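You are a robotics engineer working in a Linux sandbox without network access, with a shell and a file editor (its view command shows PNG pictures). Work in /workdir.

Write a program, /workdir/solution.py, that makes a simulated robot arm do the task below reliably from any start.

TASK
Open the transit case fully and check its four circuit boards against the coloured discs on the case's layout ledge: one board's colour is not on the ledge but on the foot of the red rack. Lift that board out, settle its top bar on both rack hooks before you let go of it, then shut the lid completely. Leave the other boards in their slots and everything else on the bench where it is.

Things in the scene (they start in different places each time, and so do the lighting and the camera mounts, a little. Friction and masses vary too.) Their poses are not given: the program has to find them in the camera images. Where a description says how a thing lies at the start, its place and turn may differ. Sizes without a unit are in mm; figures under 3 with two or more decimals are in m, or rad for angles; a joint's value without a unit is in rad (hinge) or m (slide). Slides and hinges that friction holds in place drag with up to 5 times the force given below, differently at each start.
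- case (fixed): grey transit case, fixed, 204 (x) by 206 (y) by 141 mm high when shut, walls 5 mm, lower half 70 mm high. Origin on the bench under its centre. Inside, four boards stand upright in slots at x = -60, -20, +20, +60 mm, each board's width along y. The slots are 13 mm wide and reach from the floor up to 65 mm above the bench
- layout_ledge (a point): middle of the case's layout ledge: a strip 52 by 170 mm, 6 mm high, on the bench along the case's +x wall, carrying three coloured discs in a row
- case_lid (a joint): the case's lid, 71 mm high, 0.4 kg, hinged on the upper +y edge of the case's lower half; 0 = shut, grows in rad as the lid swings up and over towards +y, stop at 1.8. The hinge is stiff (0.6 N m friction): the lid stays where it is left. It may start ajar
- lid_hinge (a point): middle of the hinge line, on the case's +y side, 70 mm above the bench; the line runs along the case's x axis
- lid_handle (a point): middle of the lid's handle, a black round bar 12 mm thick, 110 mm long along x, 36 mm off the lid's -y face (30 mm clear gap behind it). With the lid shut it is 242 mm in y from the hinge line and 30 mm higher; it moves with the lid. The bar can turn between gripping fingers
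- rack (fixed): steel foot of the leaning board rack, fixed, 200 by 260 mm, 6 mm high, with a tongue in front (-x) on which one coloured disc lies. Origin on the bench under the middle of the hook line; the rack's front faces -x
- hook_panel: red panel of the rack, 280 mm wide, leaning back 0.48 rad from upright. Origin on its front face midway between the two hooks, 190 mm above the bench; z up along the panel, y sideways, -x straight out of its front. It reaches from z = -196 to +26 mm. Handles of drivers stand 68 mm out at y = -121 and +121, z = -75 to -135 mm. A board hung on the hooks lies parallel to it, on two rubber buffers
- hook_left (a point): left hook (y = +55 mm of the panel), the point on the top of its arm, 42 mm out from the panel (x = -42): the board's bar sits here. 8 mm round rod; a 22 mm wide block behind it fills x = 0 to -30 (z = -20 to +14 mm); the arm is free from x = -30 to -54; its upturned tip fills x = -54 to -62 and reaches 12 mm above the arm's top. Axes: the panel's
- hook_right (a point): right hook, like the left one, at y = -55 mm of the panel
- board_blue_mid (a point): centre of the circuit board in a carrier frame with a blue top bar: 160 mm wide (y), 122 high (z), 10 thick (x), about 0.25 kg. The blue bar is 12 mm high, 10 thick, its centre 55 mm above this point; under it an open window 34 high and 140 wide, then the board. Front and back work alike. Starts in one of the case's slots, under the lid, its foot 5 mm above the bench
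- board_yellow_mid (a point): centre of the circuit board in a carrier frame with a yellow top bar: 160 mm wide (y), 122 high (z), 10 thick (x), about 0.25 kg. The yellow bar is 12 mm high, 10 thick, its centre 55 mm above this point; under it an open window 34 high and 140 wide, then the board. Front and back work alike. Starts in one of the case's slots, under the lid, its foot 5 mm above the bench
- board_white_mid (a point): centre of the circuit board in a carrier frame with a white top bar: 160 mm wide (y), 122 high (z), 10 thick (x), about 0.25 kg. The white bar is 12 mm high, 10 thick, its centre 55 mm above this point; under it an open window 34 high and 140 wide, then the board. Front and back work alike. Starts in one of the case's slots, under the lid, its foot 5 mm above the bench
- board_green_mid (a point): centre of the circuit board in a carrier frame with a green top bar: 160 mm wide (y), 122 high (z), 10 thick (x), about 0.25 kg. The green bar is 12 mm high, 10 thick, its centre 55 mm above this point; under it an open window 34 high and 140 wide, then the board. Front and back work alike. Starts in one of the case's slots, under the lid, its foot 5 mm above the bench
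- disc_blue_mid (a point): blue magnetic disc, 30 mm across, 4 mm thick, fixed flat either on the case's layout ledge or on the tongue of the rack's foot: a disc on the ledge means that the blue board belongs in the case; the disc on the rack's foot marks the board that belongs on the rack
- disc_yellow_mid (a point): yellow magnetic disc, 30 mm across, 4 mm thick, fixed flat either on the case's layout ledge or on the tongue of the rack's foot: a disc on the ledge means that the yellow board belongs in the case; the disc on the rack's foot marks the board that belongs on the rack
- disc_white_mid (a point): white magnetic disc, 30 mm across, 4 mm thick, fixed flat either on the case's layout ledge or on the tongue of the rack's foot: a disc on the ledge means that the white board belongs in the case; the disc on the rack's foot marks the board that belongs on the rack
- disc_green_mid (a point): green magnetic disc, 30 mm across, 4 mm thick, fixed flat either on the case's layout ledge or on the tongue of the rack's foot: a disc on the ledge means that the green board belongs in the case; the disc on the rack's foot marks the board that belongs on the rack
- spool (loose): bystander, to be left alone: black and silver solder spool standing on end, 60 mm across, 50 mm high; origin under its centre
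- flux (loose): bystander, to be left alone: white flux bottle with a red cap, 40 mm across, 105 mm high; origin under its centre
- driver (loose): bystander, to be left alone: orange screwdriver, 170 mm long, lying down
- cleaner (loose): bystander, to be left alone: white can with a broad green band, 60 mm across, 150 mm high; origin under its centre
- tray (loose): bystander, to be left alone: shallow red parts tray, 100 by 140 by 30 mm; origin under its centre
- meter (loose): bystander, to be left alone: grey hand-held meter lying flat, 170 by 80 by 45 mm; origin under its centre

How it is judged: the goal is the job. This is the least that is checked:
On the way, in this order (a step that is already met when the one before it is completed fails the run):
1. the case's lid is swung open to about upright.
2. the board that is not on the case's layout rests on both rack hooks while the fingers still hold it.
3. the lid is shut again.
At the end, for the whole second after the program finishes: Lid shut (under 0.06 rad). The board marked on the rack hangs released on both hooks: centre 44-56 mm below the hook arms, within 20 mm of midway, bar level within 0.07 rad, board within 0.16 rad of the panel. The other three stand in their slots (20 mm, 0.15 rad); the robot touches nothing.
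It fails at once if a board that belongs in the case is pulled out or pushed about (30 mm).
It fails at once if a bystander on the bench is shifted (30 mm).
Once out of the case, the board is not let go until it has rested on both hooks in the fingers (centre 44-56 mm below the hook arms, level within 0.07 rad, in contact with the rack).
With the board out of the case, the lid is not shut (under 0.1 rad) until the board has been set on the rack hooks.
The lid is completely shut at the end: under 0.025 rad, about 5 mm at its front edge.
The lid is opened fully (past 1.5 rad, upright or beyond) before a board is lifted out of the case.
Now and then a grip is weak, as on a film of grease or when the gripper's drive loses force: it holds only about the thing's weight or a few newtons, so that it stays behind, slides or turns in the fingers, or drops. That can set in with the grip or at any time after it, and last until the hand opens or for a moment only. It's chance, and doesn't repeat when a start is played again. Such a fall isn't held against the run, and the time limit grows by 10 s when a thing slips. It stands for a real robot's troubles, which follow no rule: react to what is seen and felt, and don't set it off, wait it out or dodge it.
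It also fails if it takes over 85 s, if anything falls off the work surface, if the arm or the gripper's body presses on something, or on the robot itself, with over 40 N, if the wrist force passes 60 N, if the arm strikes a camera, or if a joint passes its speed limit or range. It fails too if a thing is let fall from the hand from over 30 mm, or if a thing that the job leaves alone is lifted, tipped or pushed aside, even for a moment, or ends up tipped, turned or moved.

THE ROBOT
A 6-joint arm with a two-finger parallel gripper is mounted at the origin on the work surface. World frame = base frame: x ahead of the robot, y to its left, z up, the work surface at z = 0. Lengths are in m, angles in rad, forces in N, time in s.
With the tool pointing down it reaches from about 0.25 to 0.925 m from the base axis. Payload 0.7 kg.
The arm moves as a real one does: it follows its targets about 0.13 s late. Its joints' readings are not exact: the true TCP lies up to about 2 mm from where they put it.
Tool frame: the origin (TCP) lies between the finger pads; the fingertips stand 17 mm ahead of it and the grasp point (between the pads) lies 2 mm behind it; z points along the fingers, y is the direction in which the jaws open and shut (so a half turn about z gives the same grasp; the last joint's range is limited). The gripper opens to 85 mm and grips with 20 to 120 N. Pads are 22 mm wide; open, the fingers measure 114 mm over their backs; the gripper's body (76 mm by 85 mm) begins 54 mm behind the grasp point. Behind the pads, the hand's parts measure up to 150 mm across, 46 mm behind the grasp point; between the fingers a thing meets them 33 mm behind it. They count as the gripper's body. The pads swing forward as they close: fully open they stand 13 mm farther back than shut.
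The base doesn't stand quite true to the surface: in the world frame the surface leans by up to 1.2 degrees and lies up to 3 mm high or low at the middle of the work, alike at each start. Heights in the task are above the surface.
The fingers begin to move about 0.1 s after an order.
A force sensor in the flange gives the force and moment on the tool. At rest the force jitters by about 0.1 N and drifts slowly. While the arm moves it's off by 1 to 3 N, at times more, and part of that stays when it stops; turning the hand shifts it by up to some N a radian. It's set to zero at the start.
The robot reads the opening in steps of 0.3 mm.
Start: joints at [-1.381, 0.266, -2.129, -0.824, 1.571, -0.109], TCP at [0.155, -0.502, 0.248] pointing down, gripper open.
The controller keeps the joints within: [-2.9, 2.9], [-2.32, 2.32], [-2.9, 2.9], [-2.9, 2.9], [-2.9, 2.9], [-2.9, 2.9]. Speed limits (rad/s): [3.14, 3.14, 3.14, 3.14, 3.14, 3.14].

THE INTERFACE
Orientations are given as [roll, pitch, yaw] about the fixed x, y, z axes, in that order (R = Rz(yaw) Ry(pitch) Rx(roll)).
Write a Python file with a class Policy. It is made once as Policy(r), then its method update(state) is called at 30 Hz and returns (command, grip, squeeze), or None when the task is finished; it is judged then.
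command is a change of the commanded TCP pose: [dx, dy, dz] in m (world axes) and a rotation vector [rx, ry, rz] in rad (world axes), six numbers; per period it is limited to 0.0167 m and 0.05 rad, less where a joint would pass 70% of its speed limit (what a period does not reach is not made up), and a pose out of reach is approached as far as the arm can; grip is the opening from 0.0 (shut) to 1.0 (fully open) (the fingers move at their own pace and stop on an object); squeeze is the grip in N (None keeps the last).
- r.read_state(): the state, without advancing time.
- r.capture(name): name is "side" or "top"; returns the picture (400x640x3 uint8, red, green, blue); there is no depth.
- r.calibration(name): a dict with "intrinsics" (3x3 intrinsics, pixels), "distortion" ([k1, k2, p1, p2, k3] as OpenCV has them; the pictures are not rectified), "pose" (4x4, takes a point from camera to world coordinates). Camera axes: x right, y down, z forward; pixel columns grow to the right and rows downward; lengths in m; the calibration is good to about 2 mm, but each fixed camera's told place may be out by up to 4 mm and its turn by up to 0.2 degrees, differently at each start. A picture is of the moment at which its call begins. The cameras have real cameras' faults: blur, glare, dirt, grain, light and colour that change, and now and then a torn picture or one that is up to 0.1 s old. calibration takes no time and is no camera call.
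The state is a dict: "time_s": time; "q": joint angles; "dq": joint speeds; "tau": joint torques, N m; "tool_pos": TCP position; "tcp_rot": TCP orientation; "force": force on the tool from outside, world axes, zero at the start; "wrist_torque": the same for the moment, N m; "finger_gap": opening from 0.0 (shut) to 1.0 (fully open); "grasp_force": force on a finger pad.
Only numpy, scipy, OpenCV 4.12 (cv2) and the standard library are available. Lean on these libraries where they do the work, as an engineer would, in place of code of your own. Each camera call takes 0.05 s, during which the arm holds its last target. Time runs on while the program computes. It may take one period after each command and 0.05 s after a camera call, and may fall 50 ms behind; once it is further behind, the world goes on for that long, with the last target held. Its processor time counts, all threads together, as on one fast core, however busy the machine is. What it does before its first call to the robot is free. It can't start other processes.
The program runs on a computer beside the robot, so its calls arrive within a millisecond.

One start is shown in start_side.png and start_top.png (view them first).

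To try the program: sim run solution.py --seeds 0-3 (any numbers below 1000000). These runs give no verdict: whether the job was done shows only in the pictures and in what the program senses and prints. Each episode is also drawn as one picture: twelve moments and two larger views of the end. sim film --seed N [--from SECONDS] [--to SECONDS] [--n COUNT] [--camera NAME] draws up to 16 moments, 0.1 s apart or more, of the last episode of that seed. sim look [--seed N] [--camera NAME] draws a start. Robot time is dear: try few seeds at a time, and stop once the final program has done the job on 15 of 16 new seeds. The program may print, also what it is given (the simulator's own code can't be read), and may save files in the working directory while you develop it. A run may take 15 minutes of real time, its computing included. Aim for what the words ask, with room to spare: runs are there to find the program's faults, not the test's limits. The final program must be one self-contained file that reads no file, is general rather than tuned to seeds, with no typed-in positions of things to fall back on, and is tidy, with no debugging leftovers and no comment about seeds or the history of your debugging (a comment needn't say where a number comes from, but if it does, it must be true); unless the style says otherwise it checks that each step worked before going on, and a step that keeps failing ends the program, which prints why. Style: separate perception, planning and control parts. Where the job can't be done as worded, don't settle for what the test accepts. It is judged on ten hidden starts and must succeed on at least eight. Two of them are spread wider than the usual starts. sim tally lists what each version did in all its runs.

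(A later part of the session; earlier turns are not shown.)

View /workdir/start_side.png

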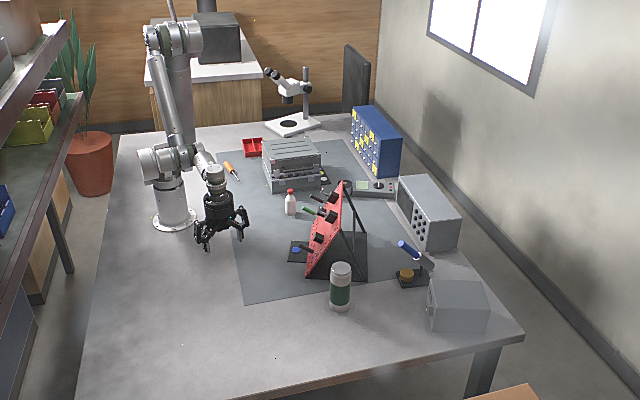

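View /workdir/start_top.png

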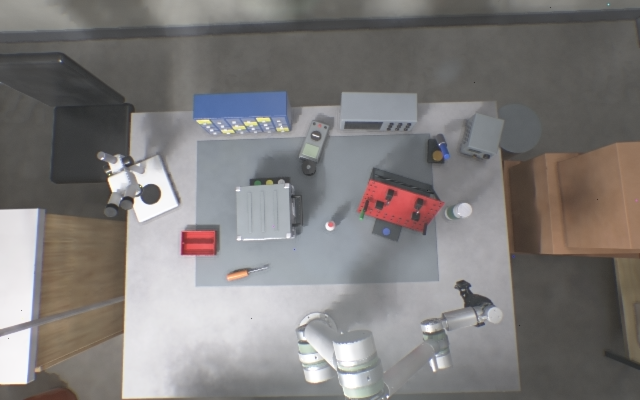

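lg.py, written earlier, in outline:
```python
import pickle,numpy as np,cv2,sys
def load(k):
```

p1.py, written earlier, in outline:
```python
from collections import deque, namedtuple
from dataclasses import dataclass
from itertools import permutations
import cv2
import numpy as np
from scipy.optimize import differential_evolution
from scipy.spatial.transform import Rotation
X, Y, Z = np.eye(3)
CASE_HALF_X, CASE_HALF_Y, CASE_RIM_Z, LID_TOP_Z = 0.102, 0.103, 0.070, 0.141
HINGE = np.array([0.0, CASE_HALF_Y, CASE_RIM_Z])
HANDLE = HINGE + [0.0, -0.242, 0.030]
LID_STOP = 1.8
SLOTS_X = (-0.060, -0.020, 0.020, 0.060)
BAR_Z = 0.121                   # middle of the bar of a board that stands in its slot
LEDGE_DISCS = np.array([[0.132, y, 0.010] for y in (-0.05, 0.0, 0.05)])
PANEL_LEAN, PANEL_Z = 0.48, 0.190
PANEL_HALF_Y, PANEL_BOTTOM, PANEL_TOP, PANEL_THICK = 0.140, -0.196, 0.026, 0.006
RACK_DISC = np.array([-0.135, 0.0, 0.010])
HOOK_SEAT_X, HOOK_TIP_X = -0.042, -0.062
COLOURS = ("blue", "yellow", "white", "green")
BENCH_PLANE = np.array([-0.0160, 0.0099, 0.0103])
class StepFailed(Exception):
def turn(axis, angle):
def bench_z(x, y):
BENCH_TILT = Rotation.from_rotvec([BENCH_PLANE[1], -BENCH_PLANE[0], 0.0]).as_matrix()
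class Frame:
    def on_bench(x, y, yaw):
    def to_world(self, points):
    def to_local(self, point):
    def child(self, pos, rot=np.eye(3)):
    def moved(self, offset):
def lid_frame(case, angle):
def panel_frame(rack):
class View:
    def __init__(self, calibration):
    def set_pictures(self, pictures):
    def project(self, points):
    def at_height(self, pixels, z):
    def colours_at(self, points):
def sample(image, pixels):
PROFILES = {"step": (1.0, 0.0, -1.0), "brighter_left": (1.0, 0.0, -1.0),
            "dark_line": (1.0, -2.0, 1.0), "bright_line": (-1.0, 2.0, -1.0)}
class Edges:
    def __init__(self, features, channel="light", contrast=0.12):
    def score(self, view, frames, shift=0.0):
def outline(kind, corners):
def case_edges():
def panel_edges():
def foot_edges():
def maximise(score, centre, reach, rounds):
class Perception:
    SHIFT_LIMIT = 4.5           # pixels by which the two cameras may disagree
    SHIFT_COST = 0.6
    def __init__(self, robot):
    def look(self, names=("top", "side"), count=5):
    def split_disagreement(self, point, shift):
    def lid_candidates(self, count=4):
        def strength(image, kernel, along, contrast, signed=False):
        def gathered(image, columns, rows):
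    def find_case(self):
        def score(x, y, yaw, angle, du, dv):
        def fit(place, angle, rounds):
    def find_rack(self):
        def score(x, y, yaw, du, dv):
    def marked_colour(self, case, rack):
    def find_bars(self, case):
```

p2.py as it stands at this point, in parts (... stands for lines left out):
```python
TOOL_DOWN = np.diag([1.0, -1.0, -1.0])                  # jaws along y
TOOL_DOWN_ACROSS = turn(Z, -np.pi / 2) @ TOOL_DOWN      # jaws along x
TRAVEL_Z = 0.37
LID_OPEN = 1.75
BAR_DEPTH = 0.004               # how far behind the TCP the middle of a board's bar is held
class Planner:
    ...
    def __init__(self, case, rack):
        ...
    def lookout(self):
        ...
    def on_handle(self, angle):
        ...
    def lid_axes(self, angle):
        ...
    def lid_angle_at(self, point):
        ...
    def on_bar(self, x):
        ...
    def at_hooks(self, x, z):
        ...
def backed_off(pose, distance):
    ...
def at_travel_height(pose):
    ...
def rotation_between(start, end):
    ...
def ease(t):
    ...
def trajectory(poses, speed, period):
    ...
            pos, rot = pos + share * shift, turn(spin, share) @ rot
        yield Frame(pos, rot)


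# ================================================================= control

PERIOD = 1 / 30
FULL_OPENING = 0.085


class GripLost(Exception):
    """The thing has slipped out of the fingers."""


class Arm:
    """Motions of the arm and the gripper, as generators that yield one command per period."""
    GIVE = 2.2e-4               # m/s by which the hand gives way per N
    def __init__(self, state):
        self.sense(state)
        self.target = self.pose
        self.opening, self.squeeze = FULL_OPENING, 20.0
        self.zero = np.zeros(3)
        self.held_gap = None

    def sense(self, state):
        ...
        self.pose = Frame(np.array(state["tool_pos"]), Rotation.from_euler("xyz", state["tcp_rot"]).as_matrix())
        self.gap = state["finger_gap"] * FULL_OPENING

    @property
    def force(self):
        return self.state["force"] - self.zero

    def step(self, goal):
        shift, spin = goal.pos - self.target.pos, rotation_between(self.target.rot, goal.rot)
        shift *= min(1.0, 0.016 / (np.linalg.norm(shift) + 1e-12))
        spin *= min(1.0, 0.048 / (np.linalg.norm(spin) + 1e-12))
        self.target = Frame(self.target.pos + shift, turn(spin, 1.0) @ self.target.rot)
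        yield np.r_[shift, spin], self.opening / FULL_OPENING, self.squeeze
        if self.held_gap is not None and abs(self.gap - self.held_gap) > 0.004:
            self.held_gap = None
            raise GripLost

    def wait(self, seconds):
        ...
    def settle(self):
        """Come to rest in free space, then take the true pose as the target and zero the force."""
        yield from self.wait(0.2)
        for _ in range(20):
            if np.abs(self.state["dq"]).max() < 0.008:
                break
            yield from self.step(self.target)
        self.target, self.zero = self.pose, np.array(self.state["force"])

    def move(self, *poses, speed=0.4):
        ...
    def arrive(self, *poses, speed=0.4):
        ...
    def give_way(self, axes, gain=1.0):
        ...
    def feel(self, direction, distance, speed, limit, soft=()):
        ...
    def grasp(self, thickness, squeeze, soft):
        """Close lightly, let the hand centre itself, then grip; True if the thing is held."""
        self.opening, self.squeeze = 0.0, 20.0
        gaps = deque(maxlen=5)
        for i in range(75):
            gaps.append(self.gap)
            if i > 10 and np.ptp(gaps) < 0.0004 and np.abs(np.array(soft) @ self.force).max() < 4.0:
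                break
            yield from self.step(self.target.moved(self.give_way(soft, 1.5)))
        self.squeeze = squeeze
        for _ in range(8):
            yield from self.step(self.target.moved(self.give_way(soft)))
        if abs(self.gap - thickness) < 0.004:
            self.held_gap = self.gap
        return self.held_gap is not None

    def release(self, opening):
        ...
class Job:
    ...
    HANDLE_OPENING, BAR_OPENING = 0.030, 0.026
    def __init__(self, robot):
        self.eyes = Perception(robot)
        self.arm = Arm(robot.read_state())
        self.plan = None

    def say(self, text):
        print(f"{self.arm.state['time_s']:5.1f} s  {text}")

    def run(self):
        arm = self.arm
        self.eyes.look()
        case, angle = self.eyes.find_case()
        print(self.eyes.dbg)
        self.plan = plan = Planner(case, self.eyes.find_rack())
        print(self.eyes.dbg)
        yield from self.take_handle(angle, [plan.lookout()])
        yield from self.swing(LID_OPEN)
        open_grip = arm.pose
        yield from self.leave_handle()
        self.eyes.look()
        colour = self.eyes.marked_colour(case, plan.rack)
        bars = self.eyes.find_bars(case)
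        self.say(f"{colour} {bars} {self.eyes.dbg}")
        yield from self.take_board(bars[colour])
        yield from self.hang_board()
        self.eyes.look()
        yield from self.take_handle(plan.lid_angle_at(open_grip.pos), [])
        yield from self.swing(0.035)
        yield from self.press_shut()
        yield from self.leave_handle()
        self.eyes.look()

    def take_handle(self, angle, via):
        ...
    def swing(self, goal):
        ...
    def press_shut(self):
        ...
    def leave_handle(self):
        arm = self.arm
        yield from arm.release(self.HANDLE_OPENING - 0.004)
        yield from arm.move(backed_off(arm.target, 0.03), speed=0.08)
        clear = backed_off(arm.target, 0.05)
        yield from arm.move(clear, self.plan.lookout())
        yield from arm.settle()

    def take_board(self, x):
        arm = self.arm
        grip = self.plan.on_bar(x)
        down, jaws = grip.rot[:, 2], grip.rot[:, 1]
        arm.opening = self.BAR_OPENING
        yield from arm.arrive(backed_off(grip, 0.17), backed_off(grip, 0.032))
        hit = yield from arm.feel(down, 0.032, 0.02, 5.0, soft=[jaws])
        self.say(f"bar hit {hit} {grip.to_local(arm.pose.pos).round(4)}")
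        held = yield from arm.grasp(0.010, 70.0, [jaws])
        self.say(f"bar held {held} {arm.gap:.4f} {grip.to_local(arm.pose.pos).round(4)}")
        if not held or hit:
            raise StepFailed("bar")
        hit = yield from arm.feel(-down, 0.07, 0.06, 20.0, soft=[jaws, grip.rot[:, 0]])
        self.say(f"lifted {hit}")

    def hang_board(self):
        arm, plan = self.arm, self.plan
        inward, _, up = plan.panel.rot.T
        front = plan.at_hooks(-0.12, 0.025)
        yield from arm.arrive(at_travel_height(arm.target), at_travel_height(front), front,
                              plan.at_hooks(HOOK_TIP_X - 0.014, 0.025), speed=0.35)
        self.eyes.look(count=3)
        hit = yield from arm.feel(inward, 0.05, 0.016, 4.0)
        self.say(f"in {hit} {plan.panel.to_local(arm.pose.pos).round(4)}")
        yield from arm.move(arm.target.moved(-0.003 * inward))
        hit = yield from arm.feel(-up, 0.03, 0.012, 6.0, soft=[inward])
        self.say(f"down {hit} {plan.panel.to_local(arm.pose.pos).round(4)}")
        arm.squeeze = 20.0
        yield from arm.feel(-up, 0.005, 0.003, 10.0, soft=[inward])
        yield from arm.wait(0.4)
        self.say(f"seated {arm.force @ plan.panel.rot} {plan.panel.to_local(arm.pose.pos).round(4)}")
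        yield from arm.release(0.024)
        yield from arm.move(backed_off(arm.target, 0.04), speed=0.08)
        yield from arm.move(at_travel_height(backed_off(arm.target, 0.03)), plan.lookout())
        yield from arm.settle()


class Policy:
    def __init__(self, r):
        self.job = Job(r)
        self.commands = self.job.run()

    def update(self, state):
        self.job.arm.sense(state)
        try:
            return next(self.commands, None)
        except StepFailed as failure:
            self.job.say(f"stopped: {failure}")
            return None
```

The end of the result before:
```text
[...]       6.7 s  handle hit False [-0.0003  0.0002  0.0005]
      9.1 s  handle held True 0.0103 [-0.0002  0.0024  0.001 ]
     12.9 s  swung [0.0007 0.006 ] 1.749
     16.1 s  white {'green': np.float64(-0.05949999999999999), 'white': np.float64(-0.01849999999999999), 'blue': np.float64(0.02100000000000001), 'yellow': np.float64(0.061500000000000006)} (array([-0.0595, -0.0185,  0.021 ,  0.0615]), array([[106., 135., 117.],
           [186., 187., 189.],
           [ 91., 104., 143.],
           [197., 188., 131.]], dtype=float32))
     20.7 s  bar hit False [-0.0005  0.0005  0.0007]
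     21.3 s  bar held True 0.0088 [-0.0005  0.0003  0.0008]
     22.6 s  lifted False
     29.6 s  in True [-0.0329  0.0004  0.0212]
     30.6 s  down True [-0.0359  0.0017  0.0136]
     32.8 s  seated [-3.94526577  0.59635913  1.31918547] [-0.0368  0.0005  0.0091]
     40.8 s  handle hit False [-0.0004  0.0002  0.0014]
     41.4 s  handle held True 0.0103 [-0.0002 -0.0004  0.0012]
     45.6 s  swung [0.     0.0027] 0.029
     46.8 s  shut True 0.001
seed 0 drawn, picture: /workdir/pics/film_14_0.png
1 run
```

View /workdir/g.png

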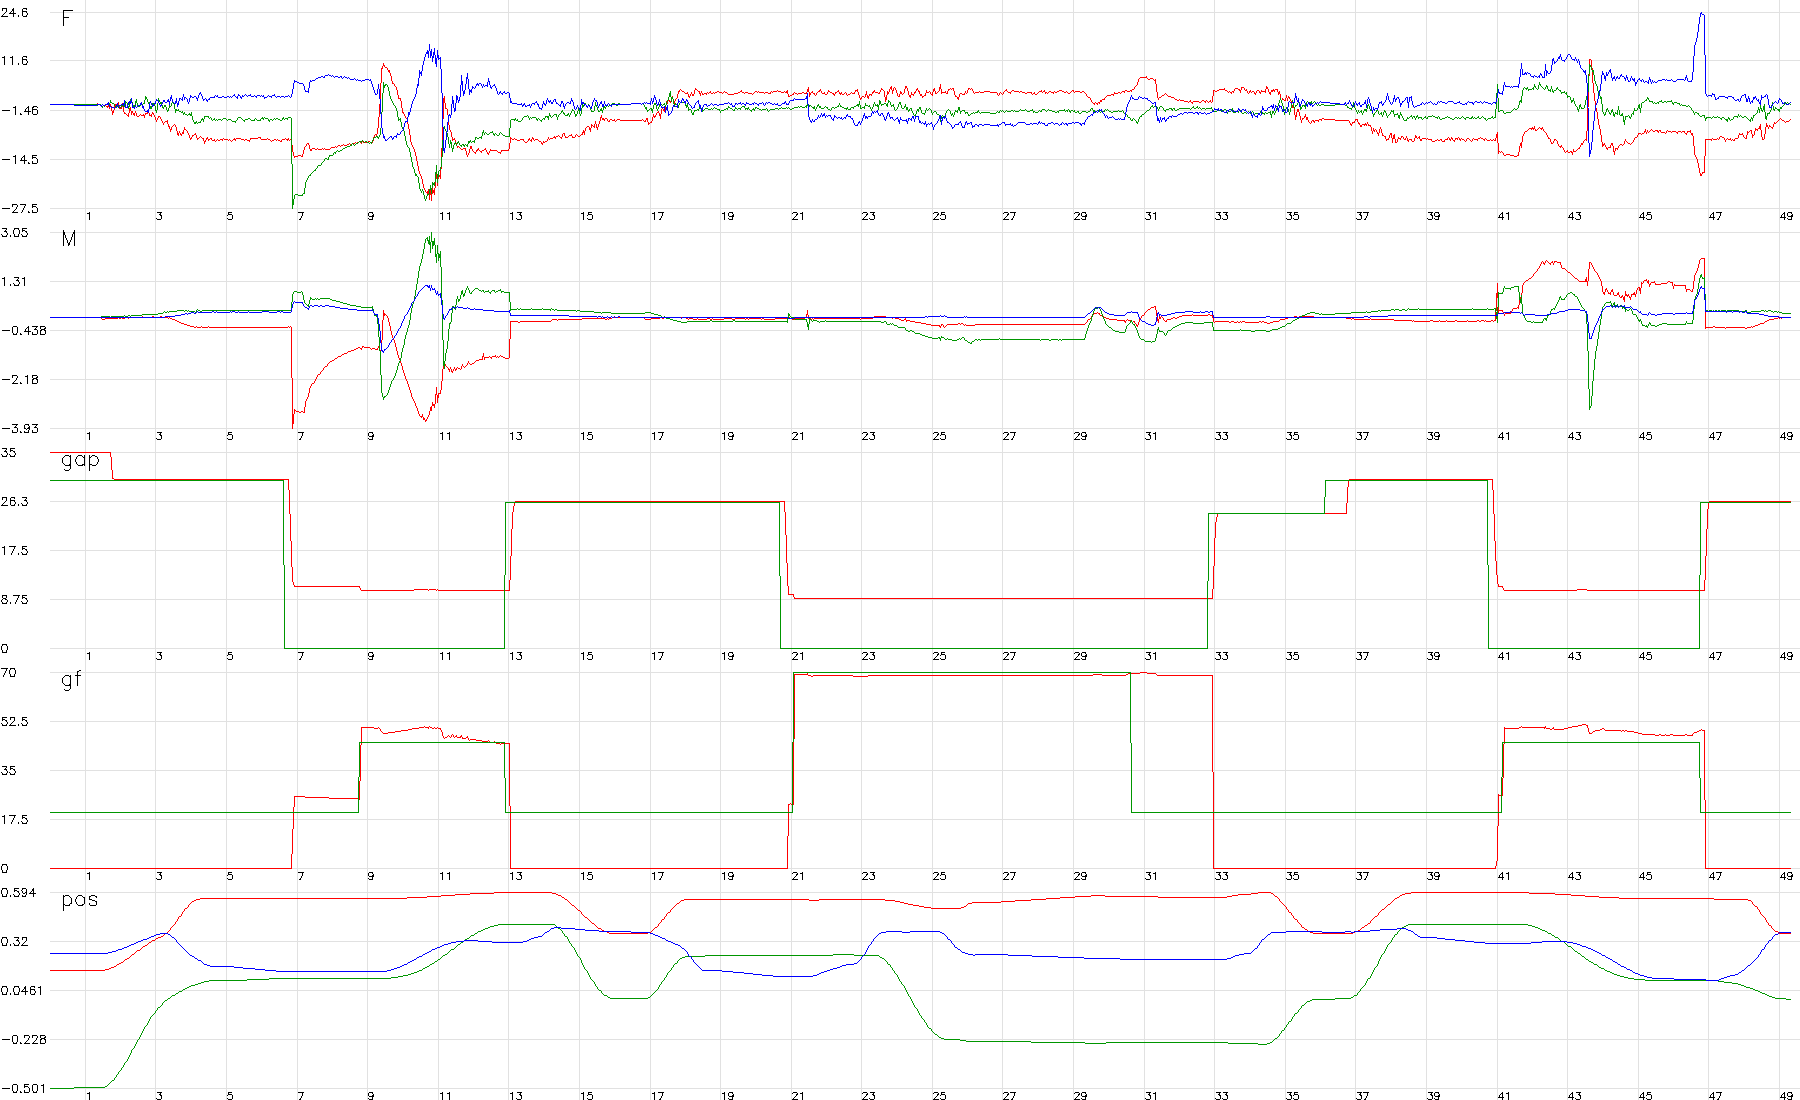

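```bash
cd /workdir; cat > cv.py <<'E'
from lg import *
def sheet(k):
    cal,S,C=load(k);R=[]
    for t,c in C.items():
        m=lambda n:np.median(c[n],0).astype(np.uint8) if n in c else np.zeros((400,640,3),np.uint8)
        im=cv2.resize(np.hstack([m('top')[120:290,170:470],m('side')[110:280,200:420]])[...,::-1],None,fx=3.4,fy=3.4,interpolation=cv2.INTER_CUBIC)
        cv2.putText(im,'%.1f'%t,(5,25),0,.8,(0,255,255),2);R.append(im)
    return R
if __name__=='__main__':
    R=sheet(sys.argv[1]);cv2.imwrite('t.png',np.vstack([R[int(i)] for i in sys.argv[2:]]))
E
python3 cv.py 0 1 2 4; python3 lg.py 0 27 34; python3 -c "
from lg import *
from p1 import *
_,S,_=load(0);pf=panel_frame(Frame.on_bench(.588,-.255,-.2716))
for i in range(len(S['q'])):
  if 28.8<S['time_s'][i]<33.2 and i%2==0:print('%.2f'%S['time_s'][i],pf.to_local(S['tgt'][i])*1e3,(pf.to_local(S['tool_pos'][i])*1e3).round(1),((S['force'][i]-S['zero'][i])@pf.rot).round(1),(S['wrist_torque'][i]@pf.rot).round(2))
print(S['q'].min(0),S['q'].max(0))
"
```

View /workdir/t.png

View /workdir/pics/film_14_0.png

```text
28.87 [-42.2238   0.4035  20.8613] [-44.4   0.9  21.1] [-0.6  0.8  0.1] [-0.02 -0.81  0.01]
28.93 [-41.1599   0.4035  20.8613] [-43.4   0.9  21.1] [-0.1  0.7  0.3] [-0.04 -0.82  0.01]
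29.00 [-40.0961   0.4034  20.8613] [-42.3   0.9  21.1] [0.1 0.6 0.8] [-0.03 -0.82  0.01]
29.07 [-39.0323   0.4034  20.8613] [-41.3   0.9  21.1] [-0.1  0.3  0.5] [-0.03 -0.82  0.01]
29.13 [-37.9685   0.4034  20.8613] [-40.2   0.9  21.1] [-0.1  0.4  0.5] [-0.04 -0.83  0.01]
29.20 [-36.9046   0.4033  20.8613] [-39.1   0.9  21.1] [-0.1  0.1  0.4] [-0.03 -0.83  0.  ]
29.27 [-35.8408   0.4033  20.8613] [-38.1   0.9  21.1] [-0.1  0.5  0.3] [-0.03 -0.83  0.01]
29.33 [-34.777    0.4033  20.8613] [-37.    0.9  21.1] [-0.8  0.5  0.8] [-0.04 -0.69  0.04]
29.40 [-33.7131   0.4032  20.8613] [-36.1   0.9  21.1] [-1.7  0.1  0.8] [-0.07 -0.44  0.11]
29.47 [-32.6493   0.4032  20.8613] [-35.1   0.8  21.1] [-2.6  0.4  1.3] [-0.08 -0.19  0.19]
29.53 [-31.5855   0.4032  20.8613] [-34.2   0.8  21. ] [-3.7  0.6  0.7] [-0.08  0.09  0.25]
29.60 [-34.3545   0.4033  20.8613] [-33.2   0.8  21. ] [-4.5 -0.   1.3] [-0.1   0.33  0.31]
29.67 [-36.6259   0.4033  20.8613] [-32.8   0.8  21. ] [-4.4 -0.1  1.2] [-0.1   0.4   0.33]
29.73 [-36.7162   0.4033  20.4613] [-32.8   0.8  21. ] [-4.5 -0.   2.1] [-0.12  0.41  0.34]
29.80 [-36.7583   0.4033  19.6613] [-33.1   0.9  20.8] [-4.  -0.2  2.4] [-0.16  0.23  0.3 ]
29.87 [-36.7904   0.4034  18.8613] [-34.2   1.2  19.8] [-3.1 -0.   1.4] [-0.1  -0.05  0.21]
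29.93 [-36.8095   0.4034  18.0613] [-34.8   1.4  19.1] [-2.3  0.5  1.4] [-0.04 -0.23  0.18]
30.00 [-36.8221   0.4034  17.2613] [-35.2   1.5  18.5] [-1.7  0.4  1. ] [-0.02 -0.33  0.15]
30.07 [-36.8296   0.4034  16.4613] [-35.5   1.6  18. ] [-1.4  0.2  1.4] [-0.01 -0.4   0.13]
30.13 [-36.8392   0.4034  15.6613] [-35.8   1.7  17.4] [-1.7  0.4  1.2] [-0.   -0.45  0.11]
30.20 [-36.8402   0.4034  14.8613] [-36.    1.8  16.8] [-1.1  0.5  1.1] [ 0.01 -0.49  0.11]
30.27 [-36.8413   0.4034  14.0613] [-36.1   1.9  16.1] [-1.   0.8  1.3] [-0.   -0.51  0.1 ]
30.33 [-36.8429   0.4035  13.2613] [-36.2   2.   15.4] [-1.2  0.4  1.2] [-0.   -0.54  0.1 ]
30.40 [-36.8429   0.4035  12.4613] [-36.3   2.1  14.6] [-0.7  0.7  1.1] [ 0.   -0.54  0.09]
30.47 [-36.8429   0.4035  11.6613] [-36.3   2.1  13.9] [-0.7  0.1  2.3] [-0.08 -0.51  0.09]
30.53 [-36.8546   0.4035  10.8613] [-36.1   2.1  13.8] [-2.2 -0.3  4.8] [-0.08 -0.28  0.15]
30.60 [-36.8643   0.4034  13.6096] [-36.1   2.1  13.6] [-2.6 -1.1  6.6] [-0.13 -0.18  0.14]
30.67 [-36.8898   0.4035  13.4096] [-36.1   2.1  13.5] [-2.3 -1.5  6.6] [-0.17 -0.25  0.13]
30.73 [-36.9068   0.4035  13.2096] [-36.1   2.1  13.5] [-2.1 -1.4  6.6] [-0.16 -0.27  0.14]
30.80 [-36.9107   0.4035  13.0096] [-36.2   2.1  13.4] [-0.8 -1.8  7.2] [-0.24 -0.52  0.09]
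30.87 [-36.9107   0.4035  12.8096] [-36.4   2.1  13.3] [-0.2 -0.   8.3] [ 0.11 -0.67  0.05]
30.93 [-36.9107   0.4035  12.6096] [-36.6   2.   13.1] [0.1 0.4 8.1] [ 0.24 -0.74  0.04]
31.00 [-36.9107   0.4035  12.4096] [-36.7   2.   13. ] [-0.1  1.   8.1] [ 0.37 -0.75  0.04]
31.07 [-36.9107   0.4035  12.2096] [-36.8   1.9  13. ] [0.1 1.6 7.9] [ 0.47 -0.77  0.03]
31.13 [-36.9107   0.4035  12.0096] [-36.8   1.8  12.9] [-0.2  1.8  7.1] [ 0.54 -0.74  0.04]
31.20 [-36.9107   0.4035  11.8096] [-36.8   1.7  12.9] [-0.1  2.7  6.7] [ 0.65 -0.74  0.05]
31.27 [-36.9107   0.4035  11.6096] [-36.8   1.6  12.9] [-0.   2.6  6.3] [ 0.64 -0.71  0.06]
31.33 [-36.9107   0.4035  11.4096] [-36.9   1.5  12.9] [-0.4  2.7  6.5] [ 0.64 -0.69  0.06]
31.40 [-36.9292   0.4035  11.2096] [-37.2   0.8  12.6] [-2.6  0.2  0.4] [-0.14 -0.37  0.14]
31.47 [-36.9465   0.4035  11.0096] [-37.2   0.5  12.5] [-2.5  1.3  0.9] [ 0.05 -0.46  0.14]
31.53 [-36.9595   0.4035  10.8096] [-37.2   0.5  12.5] [-1.9  1.3  0.8] [ 0.07 -0.47  0.14]
31.60 [-36.9641   0.4035  10.6096] [-37.4   0.5  12.2] [-0.9  0.5  0.6] [-0.01 -0.65  0.08]
31.67 [-36.9705   0.4035  10.4096] [-37.3   0.5  11.8] [-1.7  0.7  0.8] [ 0.01 -0.52  0.12]
31.73 [-36.9857   0.4035  10.2096] [-37.3   0.5  11.4] [-2.2  1.   1.3] [ 0.   -0.44  0.15]
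31.80 [-37.0063   0.4035  10.0096] [-37.3   0.5  11.2] [-2.5  0.4  1.3] [ 0.   -0.37  0.17]
31.87 [-37.0314   0.4035   9.8096] [-37.2   0.6  10.9] [-2.8  0.7  1.1] [ 0.01 -0.33  0.2 ]
31.93 [-37.0607   0.4035   9.6096] [-37.2   0.6  10.7] [-3.1  0.5  1.1] [-0.02 -0.27  0.2 ]
32.00 [-37.0935   0.4035   9.4096] [-37.2   0.7  10.4] [-3.2  0.6  1.3] [-0.   -0.23  0.22]
32.07 [-37.13     0.4035   9.2096] [-37.1   0.7  10.2] [-3.5  0.7  1.4] [ 0.01 -0.2   0.23]
32.13 [-37.1692   0.4035   9.0096] [-37.1   0.8  10. ] [-3.8  0.6  1.5] [ 0.   -0.18  0.23]
32.20 [-37.2116   0.4035   8.8096] [-37.1   0.8   9.8] [-3.8  0.6  1.5] [ 0.02 -0.15  0.24]
32.27 [-37.2559   0.4035   8.6096] [-37.1   0.8   9.5] [-4.2  0.4  1.5] [ 0.02 -0.14  0.25]
32.33 [-37.2975   0.4035   8.6096] [-37.1   0.9   9.3] [-4.   0.6  1.4] [ 0.02 -0.14  0.25]
32.40 [-37.3435   0.4035   8.6096] [-37.1   0.9   9.1] [-3.9  1.   1.3] [ 0.03 -0.17  0.23]
32.47 [-37.3435   0.4035   8.6096] [-37.1   0.9   9. ] [-3.9  0.5  1.5] [ 0.03 -0.17  0.24]
32.53 [-37.3435   0.4035   8.6096] [-37.1   0.9   8.9] [-3.6  0.7  1.2] [ 0.02 -0.16  0.24]
32.60 [-37.3435   0.4035   8.6096] [-37.1   0.9   8.9] [-4.1  0.7  1.4] [ 0.02 -0.18  0.24]
32.67 [-37.3435   0.4035   8.6096] [-37.1   0.9   8.9] [-3.7  0.7  1.4] [ 0.03 -0.16  0.24]
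32.73 [-37.3435   0.4035   8.6096] [-37.1   0.9   8.9] [-4.   0.4  1.3] [ 0.02 -0.15  0.24]
32.80 [-37.3435   0.4035   8.6096] [-37.1   0.9   8.9] [-3.7  0.6  1.2] [ 0.02 -0.15  0.25]
32.87 [-37.3435   0.4035   8.6096] [-37.1   0.9   8.9] [-3.7  0.8  1.7] [ 0.02 -0.15  0.25]
32.93 [-37.3435   0.4035   8.6096] [-37.1   0.9   8.9] [-4.   0.5  1.7] [ 0.02 -0.14  0.25]
33.00 [-37.3435   0.4035   8.6096] [-36.7   0.9   9.3] [-1.7  0.6  3.9] [-0.03 -0.48  0.  ]
33.07 [-37.3435   0.4035   9.5015] [-36.7   0.9   9.3] [-1.6  0.9  3.4] [-0.03 -0.47  0.01]
33.13 [-37.3435   0.4035  11.9527] [-36.7   0.9   9.3] [-1.3  1.   3.4] [-0.03 -0.47  0.01]
[-1.3811 -0.3277 -2.3841 -1.2905  1.4673 -0.1091] [ 0.5284  0.6842 -1.1134  0.38    2.0593  1.9765]
```

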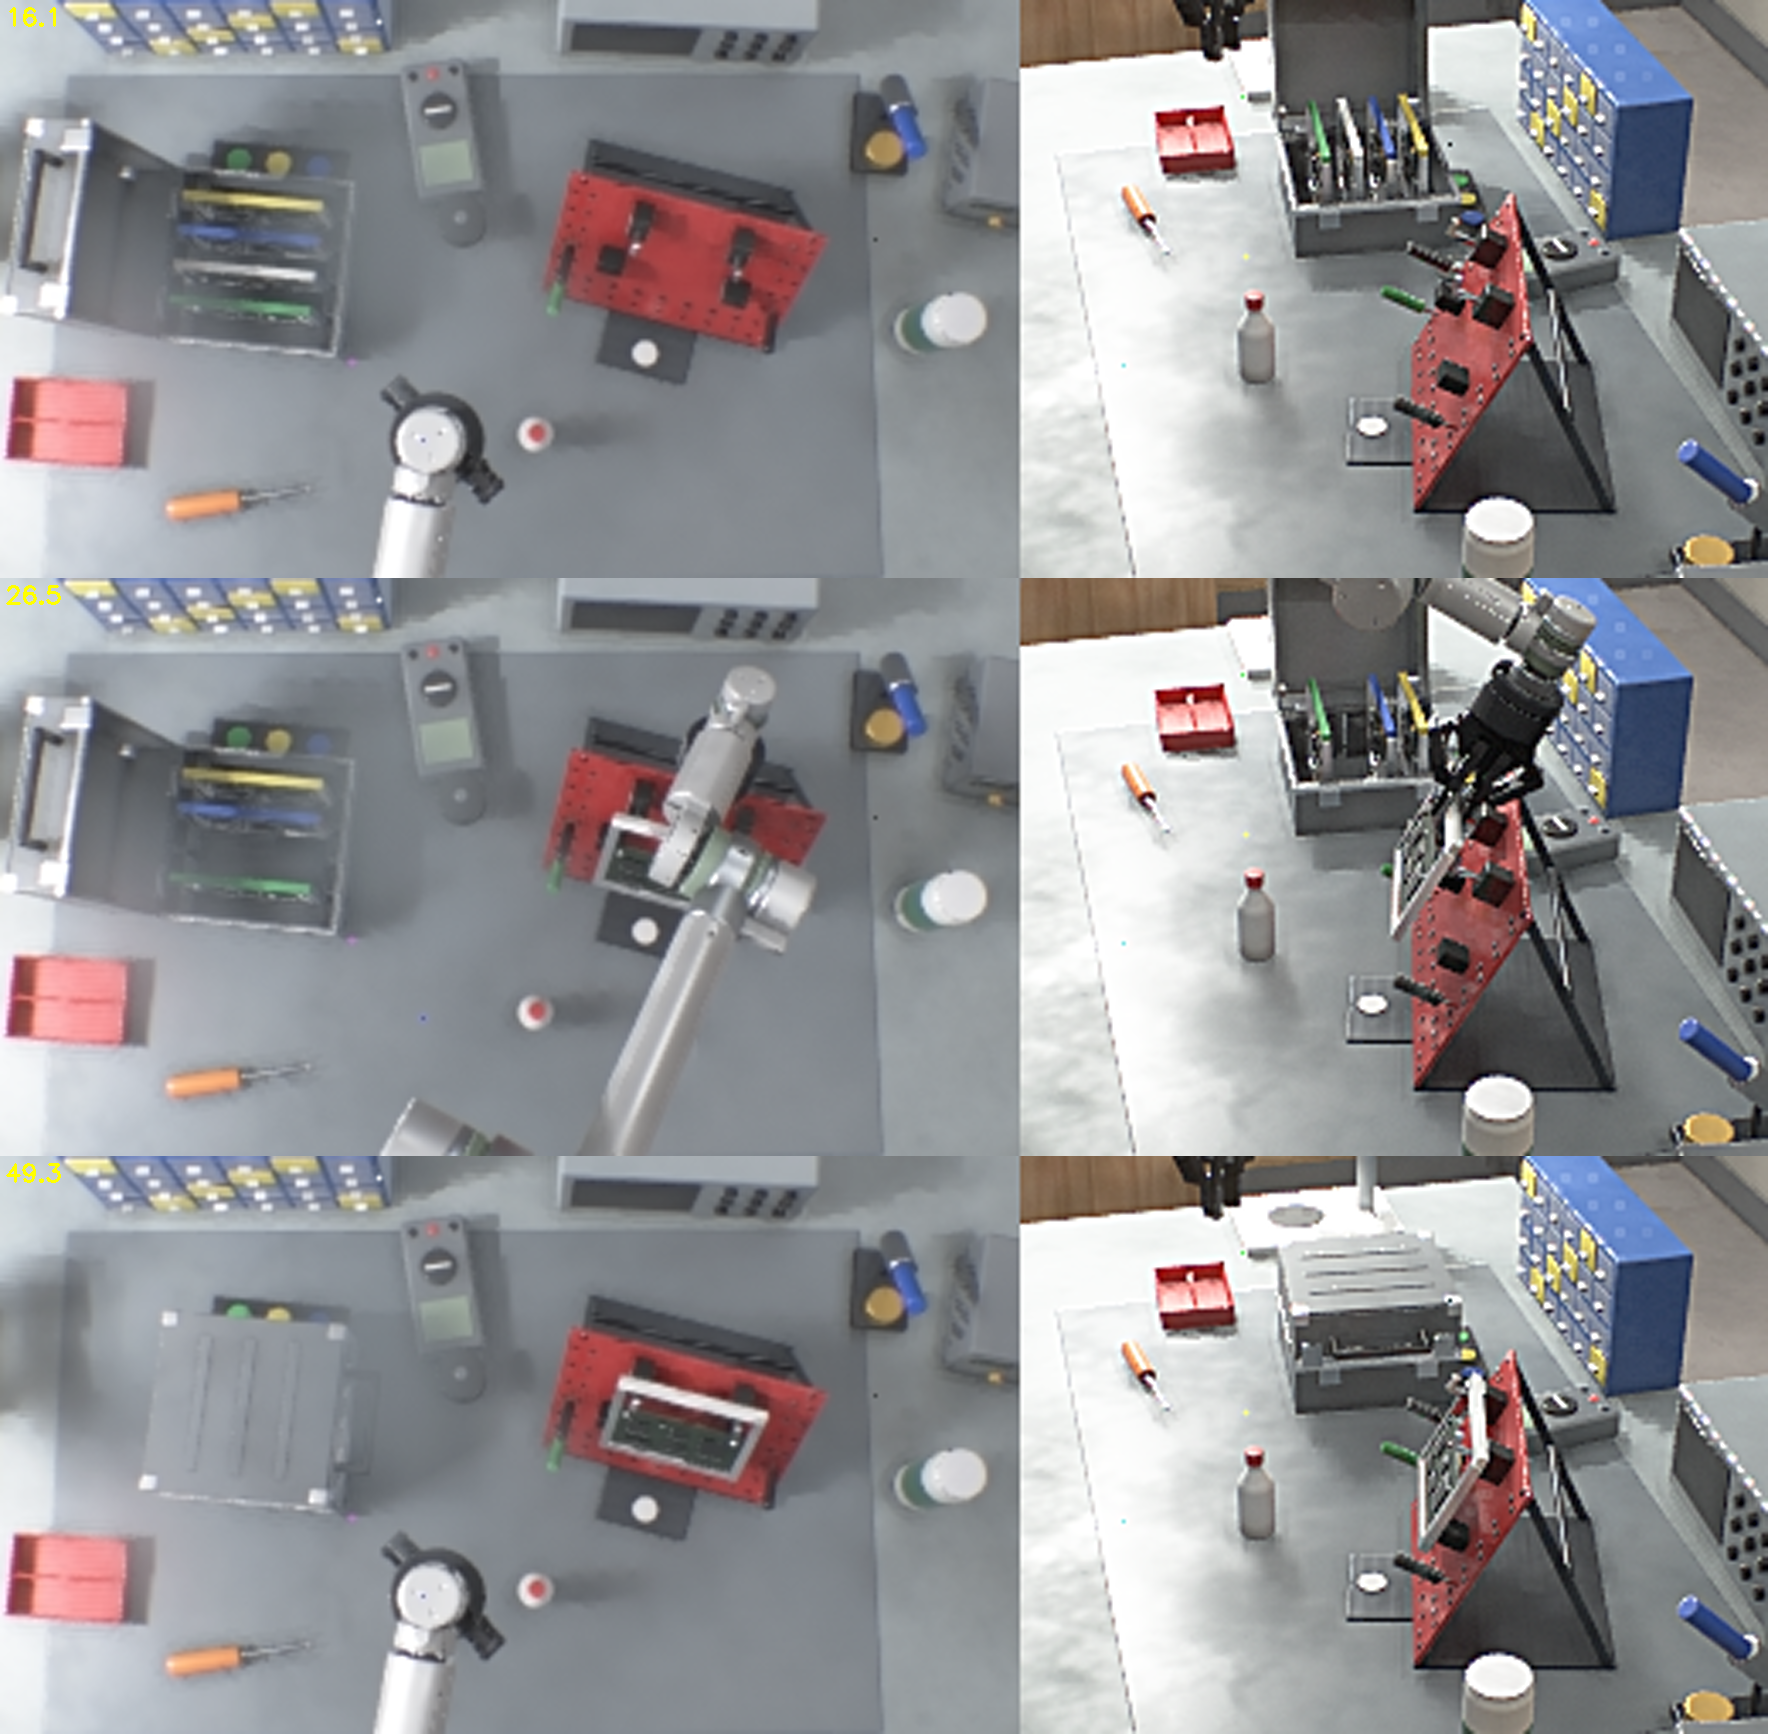

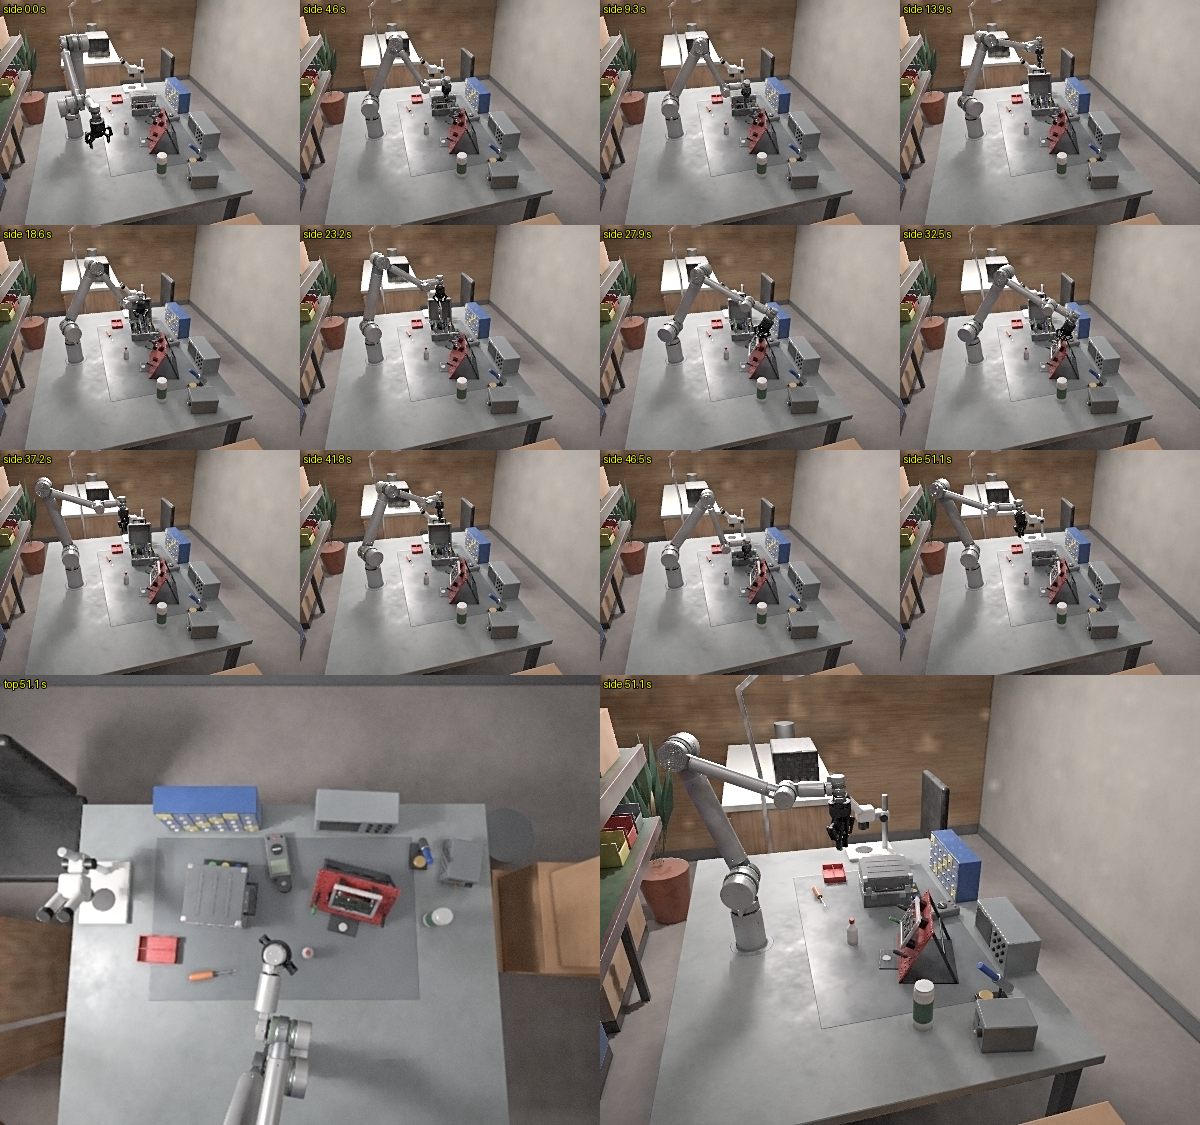

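```bash
cd /workdir; python3 - <<'E'
from lg import *
from p1 import *
_,S,_=load(0);t=S['time_s']
for a,b in((6.9,12.8),(41,46.8)):
  m=(t>a)&(t<b);R=Rotation.from_euler('xyz',S['tcp_rot'][m]).as_matrix()
  F=np.einsum('nij,ni->nj',R,S['force'][m]);M=np.einsum('nij,ni->nj',R,S['wrist_torque'][m]);tt=t[m]-a
  B=np.c_[np.ones(len(F)),tt,tt**2]
  print(np.linalg.lstsq(np.c_[F[:,0],B],M[:,1],rcond=None)[0][0],np.linalg.lstsq(np.c_[F[:,1],B],M[:,0],rcond=None)[0][0])
s=open('p2.py').read()
s=s.replace('''        self.zero = np.zeros(3)
''','''        self.zero, self.zero_moment = np.zeros(3), np.zeros(3)
''')
s=s.replace('''    def step(self, goal):''','''    @property
    def moment(self):
        """Moment about the TCP."""
        return self.state["wrist_torque"] - self.zero_moment - np.cross(SENSOR_TO_TCP * self.pose.rot[:, 2], self.force)

    def step(self, goal):''')
s=s.replace("FULL_OPENING = 0.085\n","FULL_OPENING = 0.085\nSENSOR_TO_TCP = 0.155\n")
s=s.replace('''        self.target, self.zero = self.pose, np.array(self.state["force"])
''','''        readings = []
        for _ in range(3):
            yield from self.step(self.target)
            readings.append((self.state["force"], self.state["wrist_torque"]))
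        self.target = self.pose
        self.zero, self.zero_moment = np.mean(readings, axis=0)
''')
a=s.index("        self.opening, self.squeeze = 0.0, 20.0");b=s.index("        self.squeeze = squeeze")
s=s[:a]+'''        self.squeeze = 20.0
        for _ in range(90):
            if np.abs(np.array(soft) @ self.force).max() < 7.0:
                if self.opening < thickness - 0.008:
                    break
                self.opening -= 0.001
            yield from self.step(self.target.moved(self.give_way(soft, 2.0)))
        self.opening = 0.0
'''+s[b:]
a=s.index("        self.eyes.look(count=3)");b=s.index("        yield from arm.release(0.024)")
s=s[:a]+'''        yield from arm.settle()
        hit = yield from arm.feel(inward, 0.055, 0.016, 3.0)
        self.say(f"in {hit} {plan.panel.to_local(arm.pose.pos).round(4)}")
        yield from arm.move(arm.target.moved(-0.008 * inward))
        hit = yield from arm.feel(-up, 0.035, 0.014, 5.0)
        self.say(f"down {hit} {plan.panel.to_local(arm.pose.pos).round(4)}")
        steady = 0
        for i in range(75):
            load, tipping = arm.force @ up, arm.moment @ inward
            if i % 5 == 0: print(round(load, 1), round(tipping, 2), end=" | ")
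            steady = steady + 1 if load > 5.0 and abs(tipping) < 0.025 * load else 0
            if steady == 8:
                break
            shift = arm.GIVE * PERIOD * (load - 9.0) * up + arm.give_way([plan.panel.rot[:, 1]])
            yield from arm.step(Frame(arm.target.pos + shift, turn(inward, 0.08 * PERIOD * tipping) @ arm.target.rot))
        self.say(f"seated {steady} {arm.force @ plan.panel.rot} {plan.panel.to_local(arm.pose.pos).round(4)}")
'''+s[b:]
s=s.replace('''    def run(self):
''','''    def run(self):
        try:
            yield from self.run0()
        except GripLost:
            self.say("LOST")
            yield from self.arm.wait(0.5)
            yield from self.arm.move(at_travel_height(self.arm.target), self.plan.lookout())
            yield from self.arm.settle()
            self.eyes.look()

    def run0(self):
''')
s=s.replace("print(self.eyes.dbg)","print(self.eyes.dbg[0].round(3), round(self.eyes.dbg[1]))").replace('{colour} {bars} {self.eyes.dbg}','{colour} {list(bars)} {self.eyes.dbg[0]}')
open('p2.py','w').write(s)
E
cat p1.py p2.py wrap.py > dev.py; sim run dev.py --seeds 1-6
```

```text
0.1791994798006193 -0.1802264213828212
0.17214396280005986 -0.18920899396122856
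seed 1: ran (51.69 s, 0.86 s of it while the program computed)
  peaks (forces smoothed over 0.04 s; joint_speed as a share of its limit): {'wrist_N': 32.56, 'joint_speed': 0.56}
  printed:
    LOG 2
    [ 0.442  0.295 -0.056  0.119  2.162  1.287] 457
    [ 0.496 -0.268 -0.037  1.616  1.795] 306
      6.9 s  handle hit False [-0.0002 -0.0001  0.0001]
      8.7 s  handle held True 0.0105 [-0.0002  0.0025  0.0005]
     12.7 s  swung [-0.0015  0.0063] 1.747
     16.0 s  green ['blue', 'white', 'green', 'yellow'] [-0.0635 -0.025   0.0165  0.056 ]
     20.6 s  bar hit False [-0.      0.0002  0.0002]
     21.7 s  bar held True 0.0088 [-0.0001 -0.      0.0003]
     23.0 s  lifted False
     30.2 s  in True [-0.0348 -0.0001  0.0213]
     32.0 s  down True [-0.0431 -0.0003  0.0024]
    7.4 -0.03 | 9.2 -0.04 |  32.2 s  seated 8 [ 2.04780637 -0.77842582  9.47222989] [-0.0432 -0.0003  0.0023]
     40.2 s  handle hit False [-0.0001  0.0002  0.0006]
     41.3 s  handle held True 0.0103 [ 0.     -0.0004  0.0004]
     45.5 s  swung [0.0039 0.0038] 0.038
     47.2 s  shut True -0.010
seed 2: ran (51.05 s, 0.85 s of it while the program computed)
  peaks (forces smoothed over 0.04 s; joint_speed as a share of its limit): {'wrist_N': 25.69, 'joint_speed': 0.56}
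  printed:
    LOG 3
    [ 0.497  0.166 -0.169  0.139 -0.035 -0.679] 509
    [ 0.561 -0.305 -0.426 -0.127 -1.291] 319
      6.5 s  handle hit False [-0.0002  0.0001  0.0001]
      8.4 s  handle held True 0.0105 [-0.0001  0.0022  0.0007]
     12.3 s  swung [0.0001 0.0055] 1.744
     15.5 s  white ['green', 'white', 'blue', 'yellow'] [-0.062  -0.0225  0.018   0.058 ]
     20.2 s  bar hit False [-0.      0.0002  0.0001]
     21.2 s  bar held True 0.0088 [-0.0001 -0.0001  0.0002]
     22.5 s  lifted False
     29.1 s  in True [-0.038   0.0001  0.0208]
     30.8 s  down True [-0.0459  0.0001  0.0024]
    6.4 -0.21 | 6.1 -0.16 | 7.7 -0.15 | 10.1 -0.08 |  31.4 s  seated 8 [ 0.36114823  2.81886836 10.05032547] [-0.046  -0.0007  0.0024]
     39.5 s  handle hit False [-0.0001  0.0003  0.0008]
     40.6 s  handle held True 0.0103 [-0.     -0.0003  0.0007]
     44.8 s  swung [0.0017 0.0029] 0.034
     46.4 s  shut True -0.011
seed 3: ran (49.58 s, 0.91 s of it while the program computed)
  peaks (forces smoothed over 0.04 s; joint_speed as a share of its limit): {'wrist_N': 25.47, 'joint_speed': 0.54}
  printed:
    LOG 1
    [0.54  0.133 0.027 0.159 0.397 1.238] 538
    [ 0.581 -0.372 -0.37  -0.697  0.285] 318
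      6.5 s  handle hit False [-0.0002  0.0001  0.0002]
      7.7 s  handle held True 0.0103 [-0.0001 -0.0025  0.0014]
     11.6 s  swung [-0.0006  0.0037] 1.752
     14.7 s  green ['blue', 'green', 'yellow', 'white'] [-0.0625 -0.02    0.019   0.059 ]
     19.3 s  bar hit False [-0.0002  0.0002  0.0002]
     20.3 s  bar held True 0.0088 [-0.0002 -0.0001  0.0002]
     21.6 s  lifted False
     28.5 s  in True [-0.0351  0.0001  0.0207]
     30.4 s  down True [-0.0431  0.0001  0.0005]
    6.8 -0.02 | 6.5 -0.03 |  30.6 s  seated 8 [ 2.01144616 -0.22498359  8.60227259] [-0.0432  0.0002  0.0005]
     38.8 s  handle hit False [-0.0002  0.0002  0.0008]
     39.9 s  handle held True 0.0105 [-0.     -0.0004  0.0007]
     44.1 s  swung [0.0018 0.0002] 0.032
     45.0 s  shut True 0.012
seed 4: ran (50.98 s, 0.74 s of it while the program computed)
  peaks (forces smoothed over 0.04 s; joint_speed as a share of its limit): {'wrist_N': 28.71, 'joint_speed': 0.59}
  printed:
    LOG 4
    [ 0.499  0.13  -0.17   0.08  -0.762  0.873] 491
    [ 0.503 -0.408 -0.36  -0.713  0.635] 310
      6.3 s  handle hit False [-0.0002  0.0001  0.0001]
      8.3 s  handle held True 0.0103 [-0.0001  0.0024  0.001 ]
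     12.4 s  swung [0.0007 0.0075] 1.750
     15.6 s  blue ['yellow', 'blue', 'white', 'green'] [-0.0595 -0.0195  0.0205  0.06  ]
     20.2 s  bar hit False [-0.0001  0.0003  0.0003]
     21.3 s  bar held True 0.0088 [-0.0002  0.0001  0.0004]
     22.6 s  lifted False
     29.8 s  in True [-0.0318 -0.      0.0212]
     31.5 s  down True [-0.04   -0.0001  0.0029]
    8.6 0.02 | 10.0 -0.05 |  31.8 s  seated 8 [ 2.47594542 -1.25010584  9.22432464] [-0.0401 -0.0001  0.0028]
     39.9 s  handle hit False [-0.0001  0.0003  0.0008]
     41.0 s  handle held True 0.0103 [-0.     -0.0006  0.0005]
     45.2 s  swung [0.0009 0.0018] 0.032
     46.6 s  shut True -0.005
seed 5: ran (51.33 s, 0.92 s of it while the program computed)
  peaks (forces smoothed over 0.04 s; joint_speed as a share of its limit): {'wrist_N': 30.73, 'joint_speed': 0.62}
  printed:
    LOG 5
    [ 0.451  0.199  0.001  0.023 -0.773 -0.434] 459
    [ 0.491 -0.332 -0.318 -1.619  0.272] 298
      6.7 s  handle hit False [-0.0002  0.0001  0.    ]
      8.5 s  handle held True 0.0103 [-0.0001  0.0022  0.0009]
     12.7 s  swung [-0.0002  0.0084] 1.746
     15.9 s  blue ['blue', 'yellow', 'green', 'white'] [-0.059  -0.0205  0.0205  0.0595]
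     20.5 s  bar hit False [0.     0.0002 0.0001]
     21.6 s  bar held True 0.0088 [-0.0001 -0.0001  0.0001]
     22.9 s  lifted False
     30.1 s  in True [-0.0302  0.0001  0.0211]
     31.9 s  down True [-0.0385 -0.      0.0034]
    7.1 -0.01 | 8.8 -0.03 |  32.1 s  seated 8 [ 1.51999337 -1.16787448  7.58405814] [-0.0388  0.0001  0.0034]
     40.1 s  handle hit False [-0.0004 -0.      0.0009]
     41.2 s  handle held True 0.0105 [-0.0002 -0.0008  0.0007]
     45.4 s  swung [0.0017 0.0027] 0.034
     46.7 s  shut True -0.002
seed 6: ran (50.42 s, 0.75 s of it while the program computed)
  peaks (forces smoothed over 0.04 s; joint_speed as a share of its limit): {'wrist_N': 26.49, 'joint_speed': 0.51}
  printed:
    LOG 6
    [ 0.456  0.193  0.05   0.177  1.168 -0.439] 512
    [ 0.471 -0.364  0.033  0.313 -1.378] 317
      6.6 s  handle hit False [-0.0002  0.0001  0.0001]
      8.2 s  handle held True 0.0103 [-0.      0.0007  0.0003]
     12.1 s  swung [0.0029 0.0059] 1.745
     15.2 s  white ['yellow', 'green', 'blue', 'white'] [-0.063  -0.023   0.0175  0.057 ]
     19.8 s  bar hit False [-0.0002  0.0003  0.0003]
     20.9 s  bar held True 0.0088 [-0.0001  0.      0.0004]
     22.2 s  lifted False
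     29.3 s  in True [-0.0377 -0.0002  0.0213]
     31.2 s  down True [-0.0459 -0.0005  0.0005]
    7.6 -0.02 | 10.5 -0.07 |  31.5 s  seated 8 [ 1.18906541 -1.87233062 10.34175942] [-0.046  -0.0005  0.0005]
     39.4 s  handle hit False [-0.0001  0.0003  0.0006]
     40.5 s  handle held True 0.0103 [-0.0003 -0.0009  0.0004]
     44.6 s  swung [-0.0016  0.0025] 0.031
     45.9 s  shut True 0.001
seed 1 drawn, picture: /workdir/pics/film_20_1.png
seed 2 drawn, picture: /workdir/pics/film_20_2.png
seed 3 drawn, picture: /workdir/pics/film_20_3.png
seed 4 drawn, picture: /workdir/pics/film_20_4.png
seed 5 drawn, picture: /workdir/pics/film_20_5.png
seed 6 drawn, picture: /workdir/pics/film_20_6.png
6 run
```

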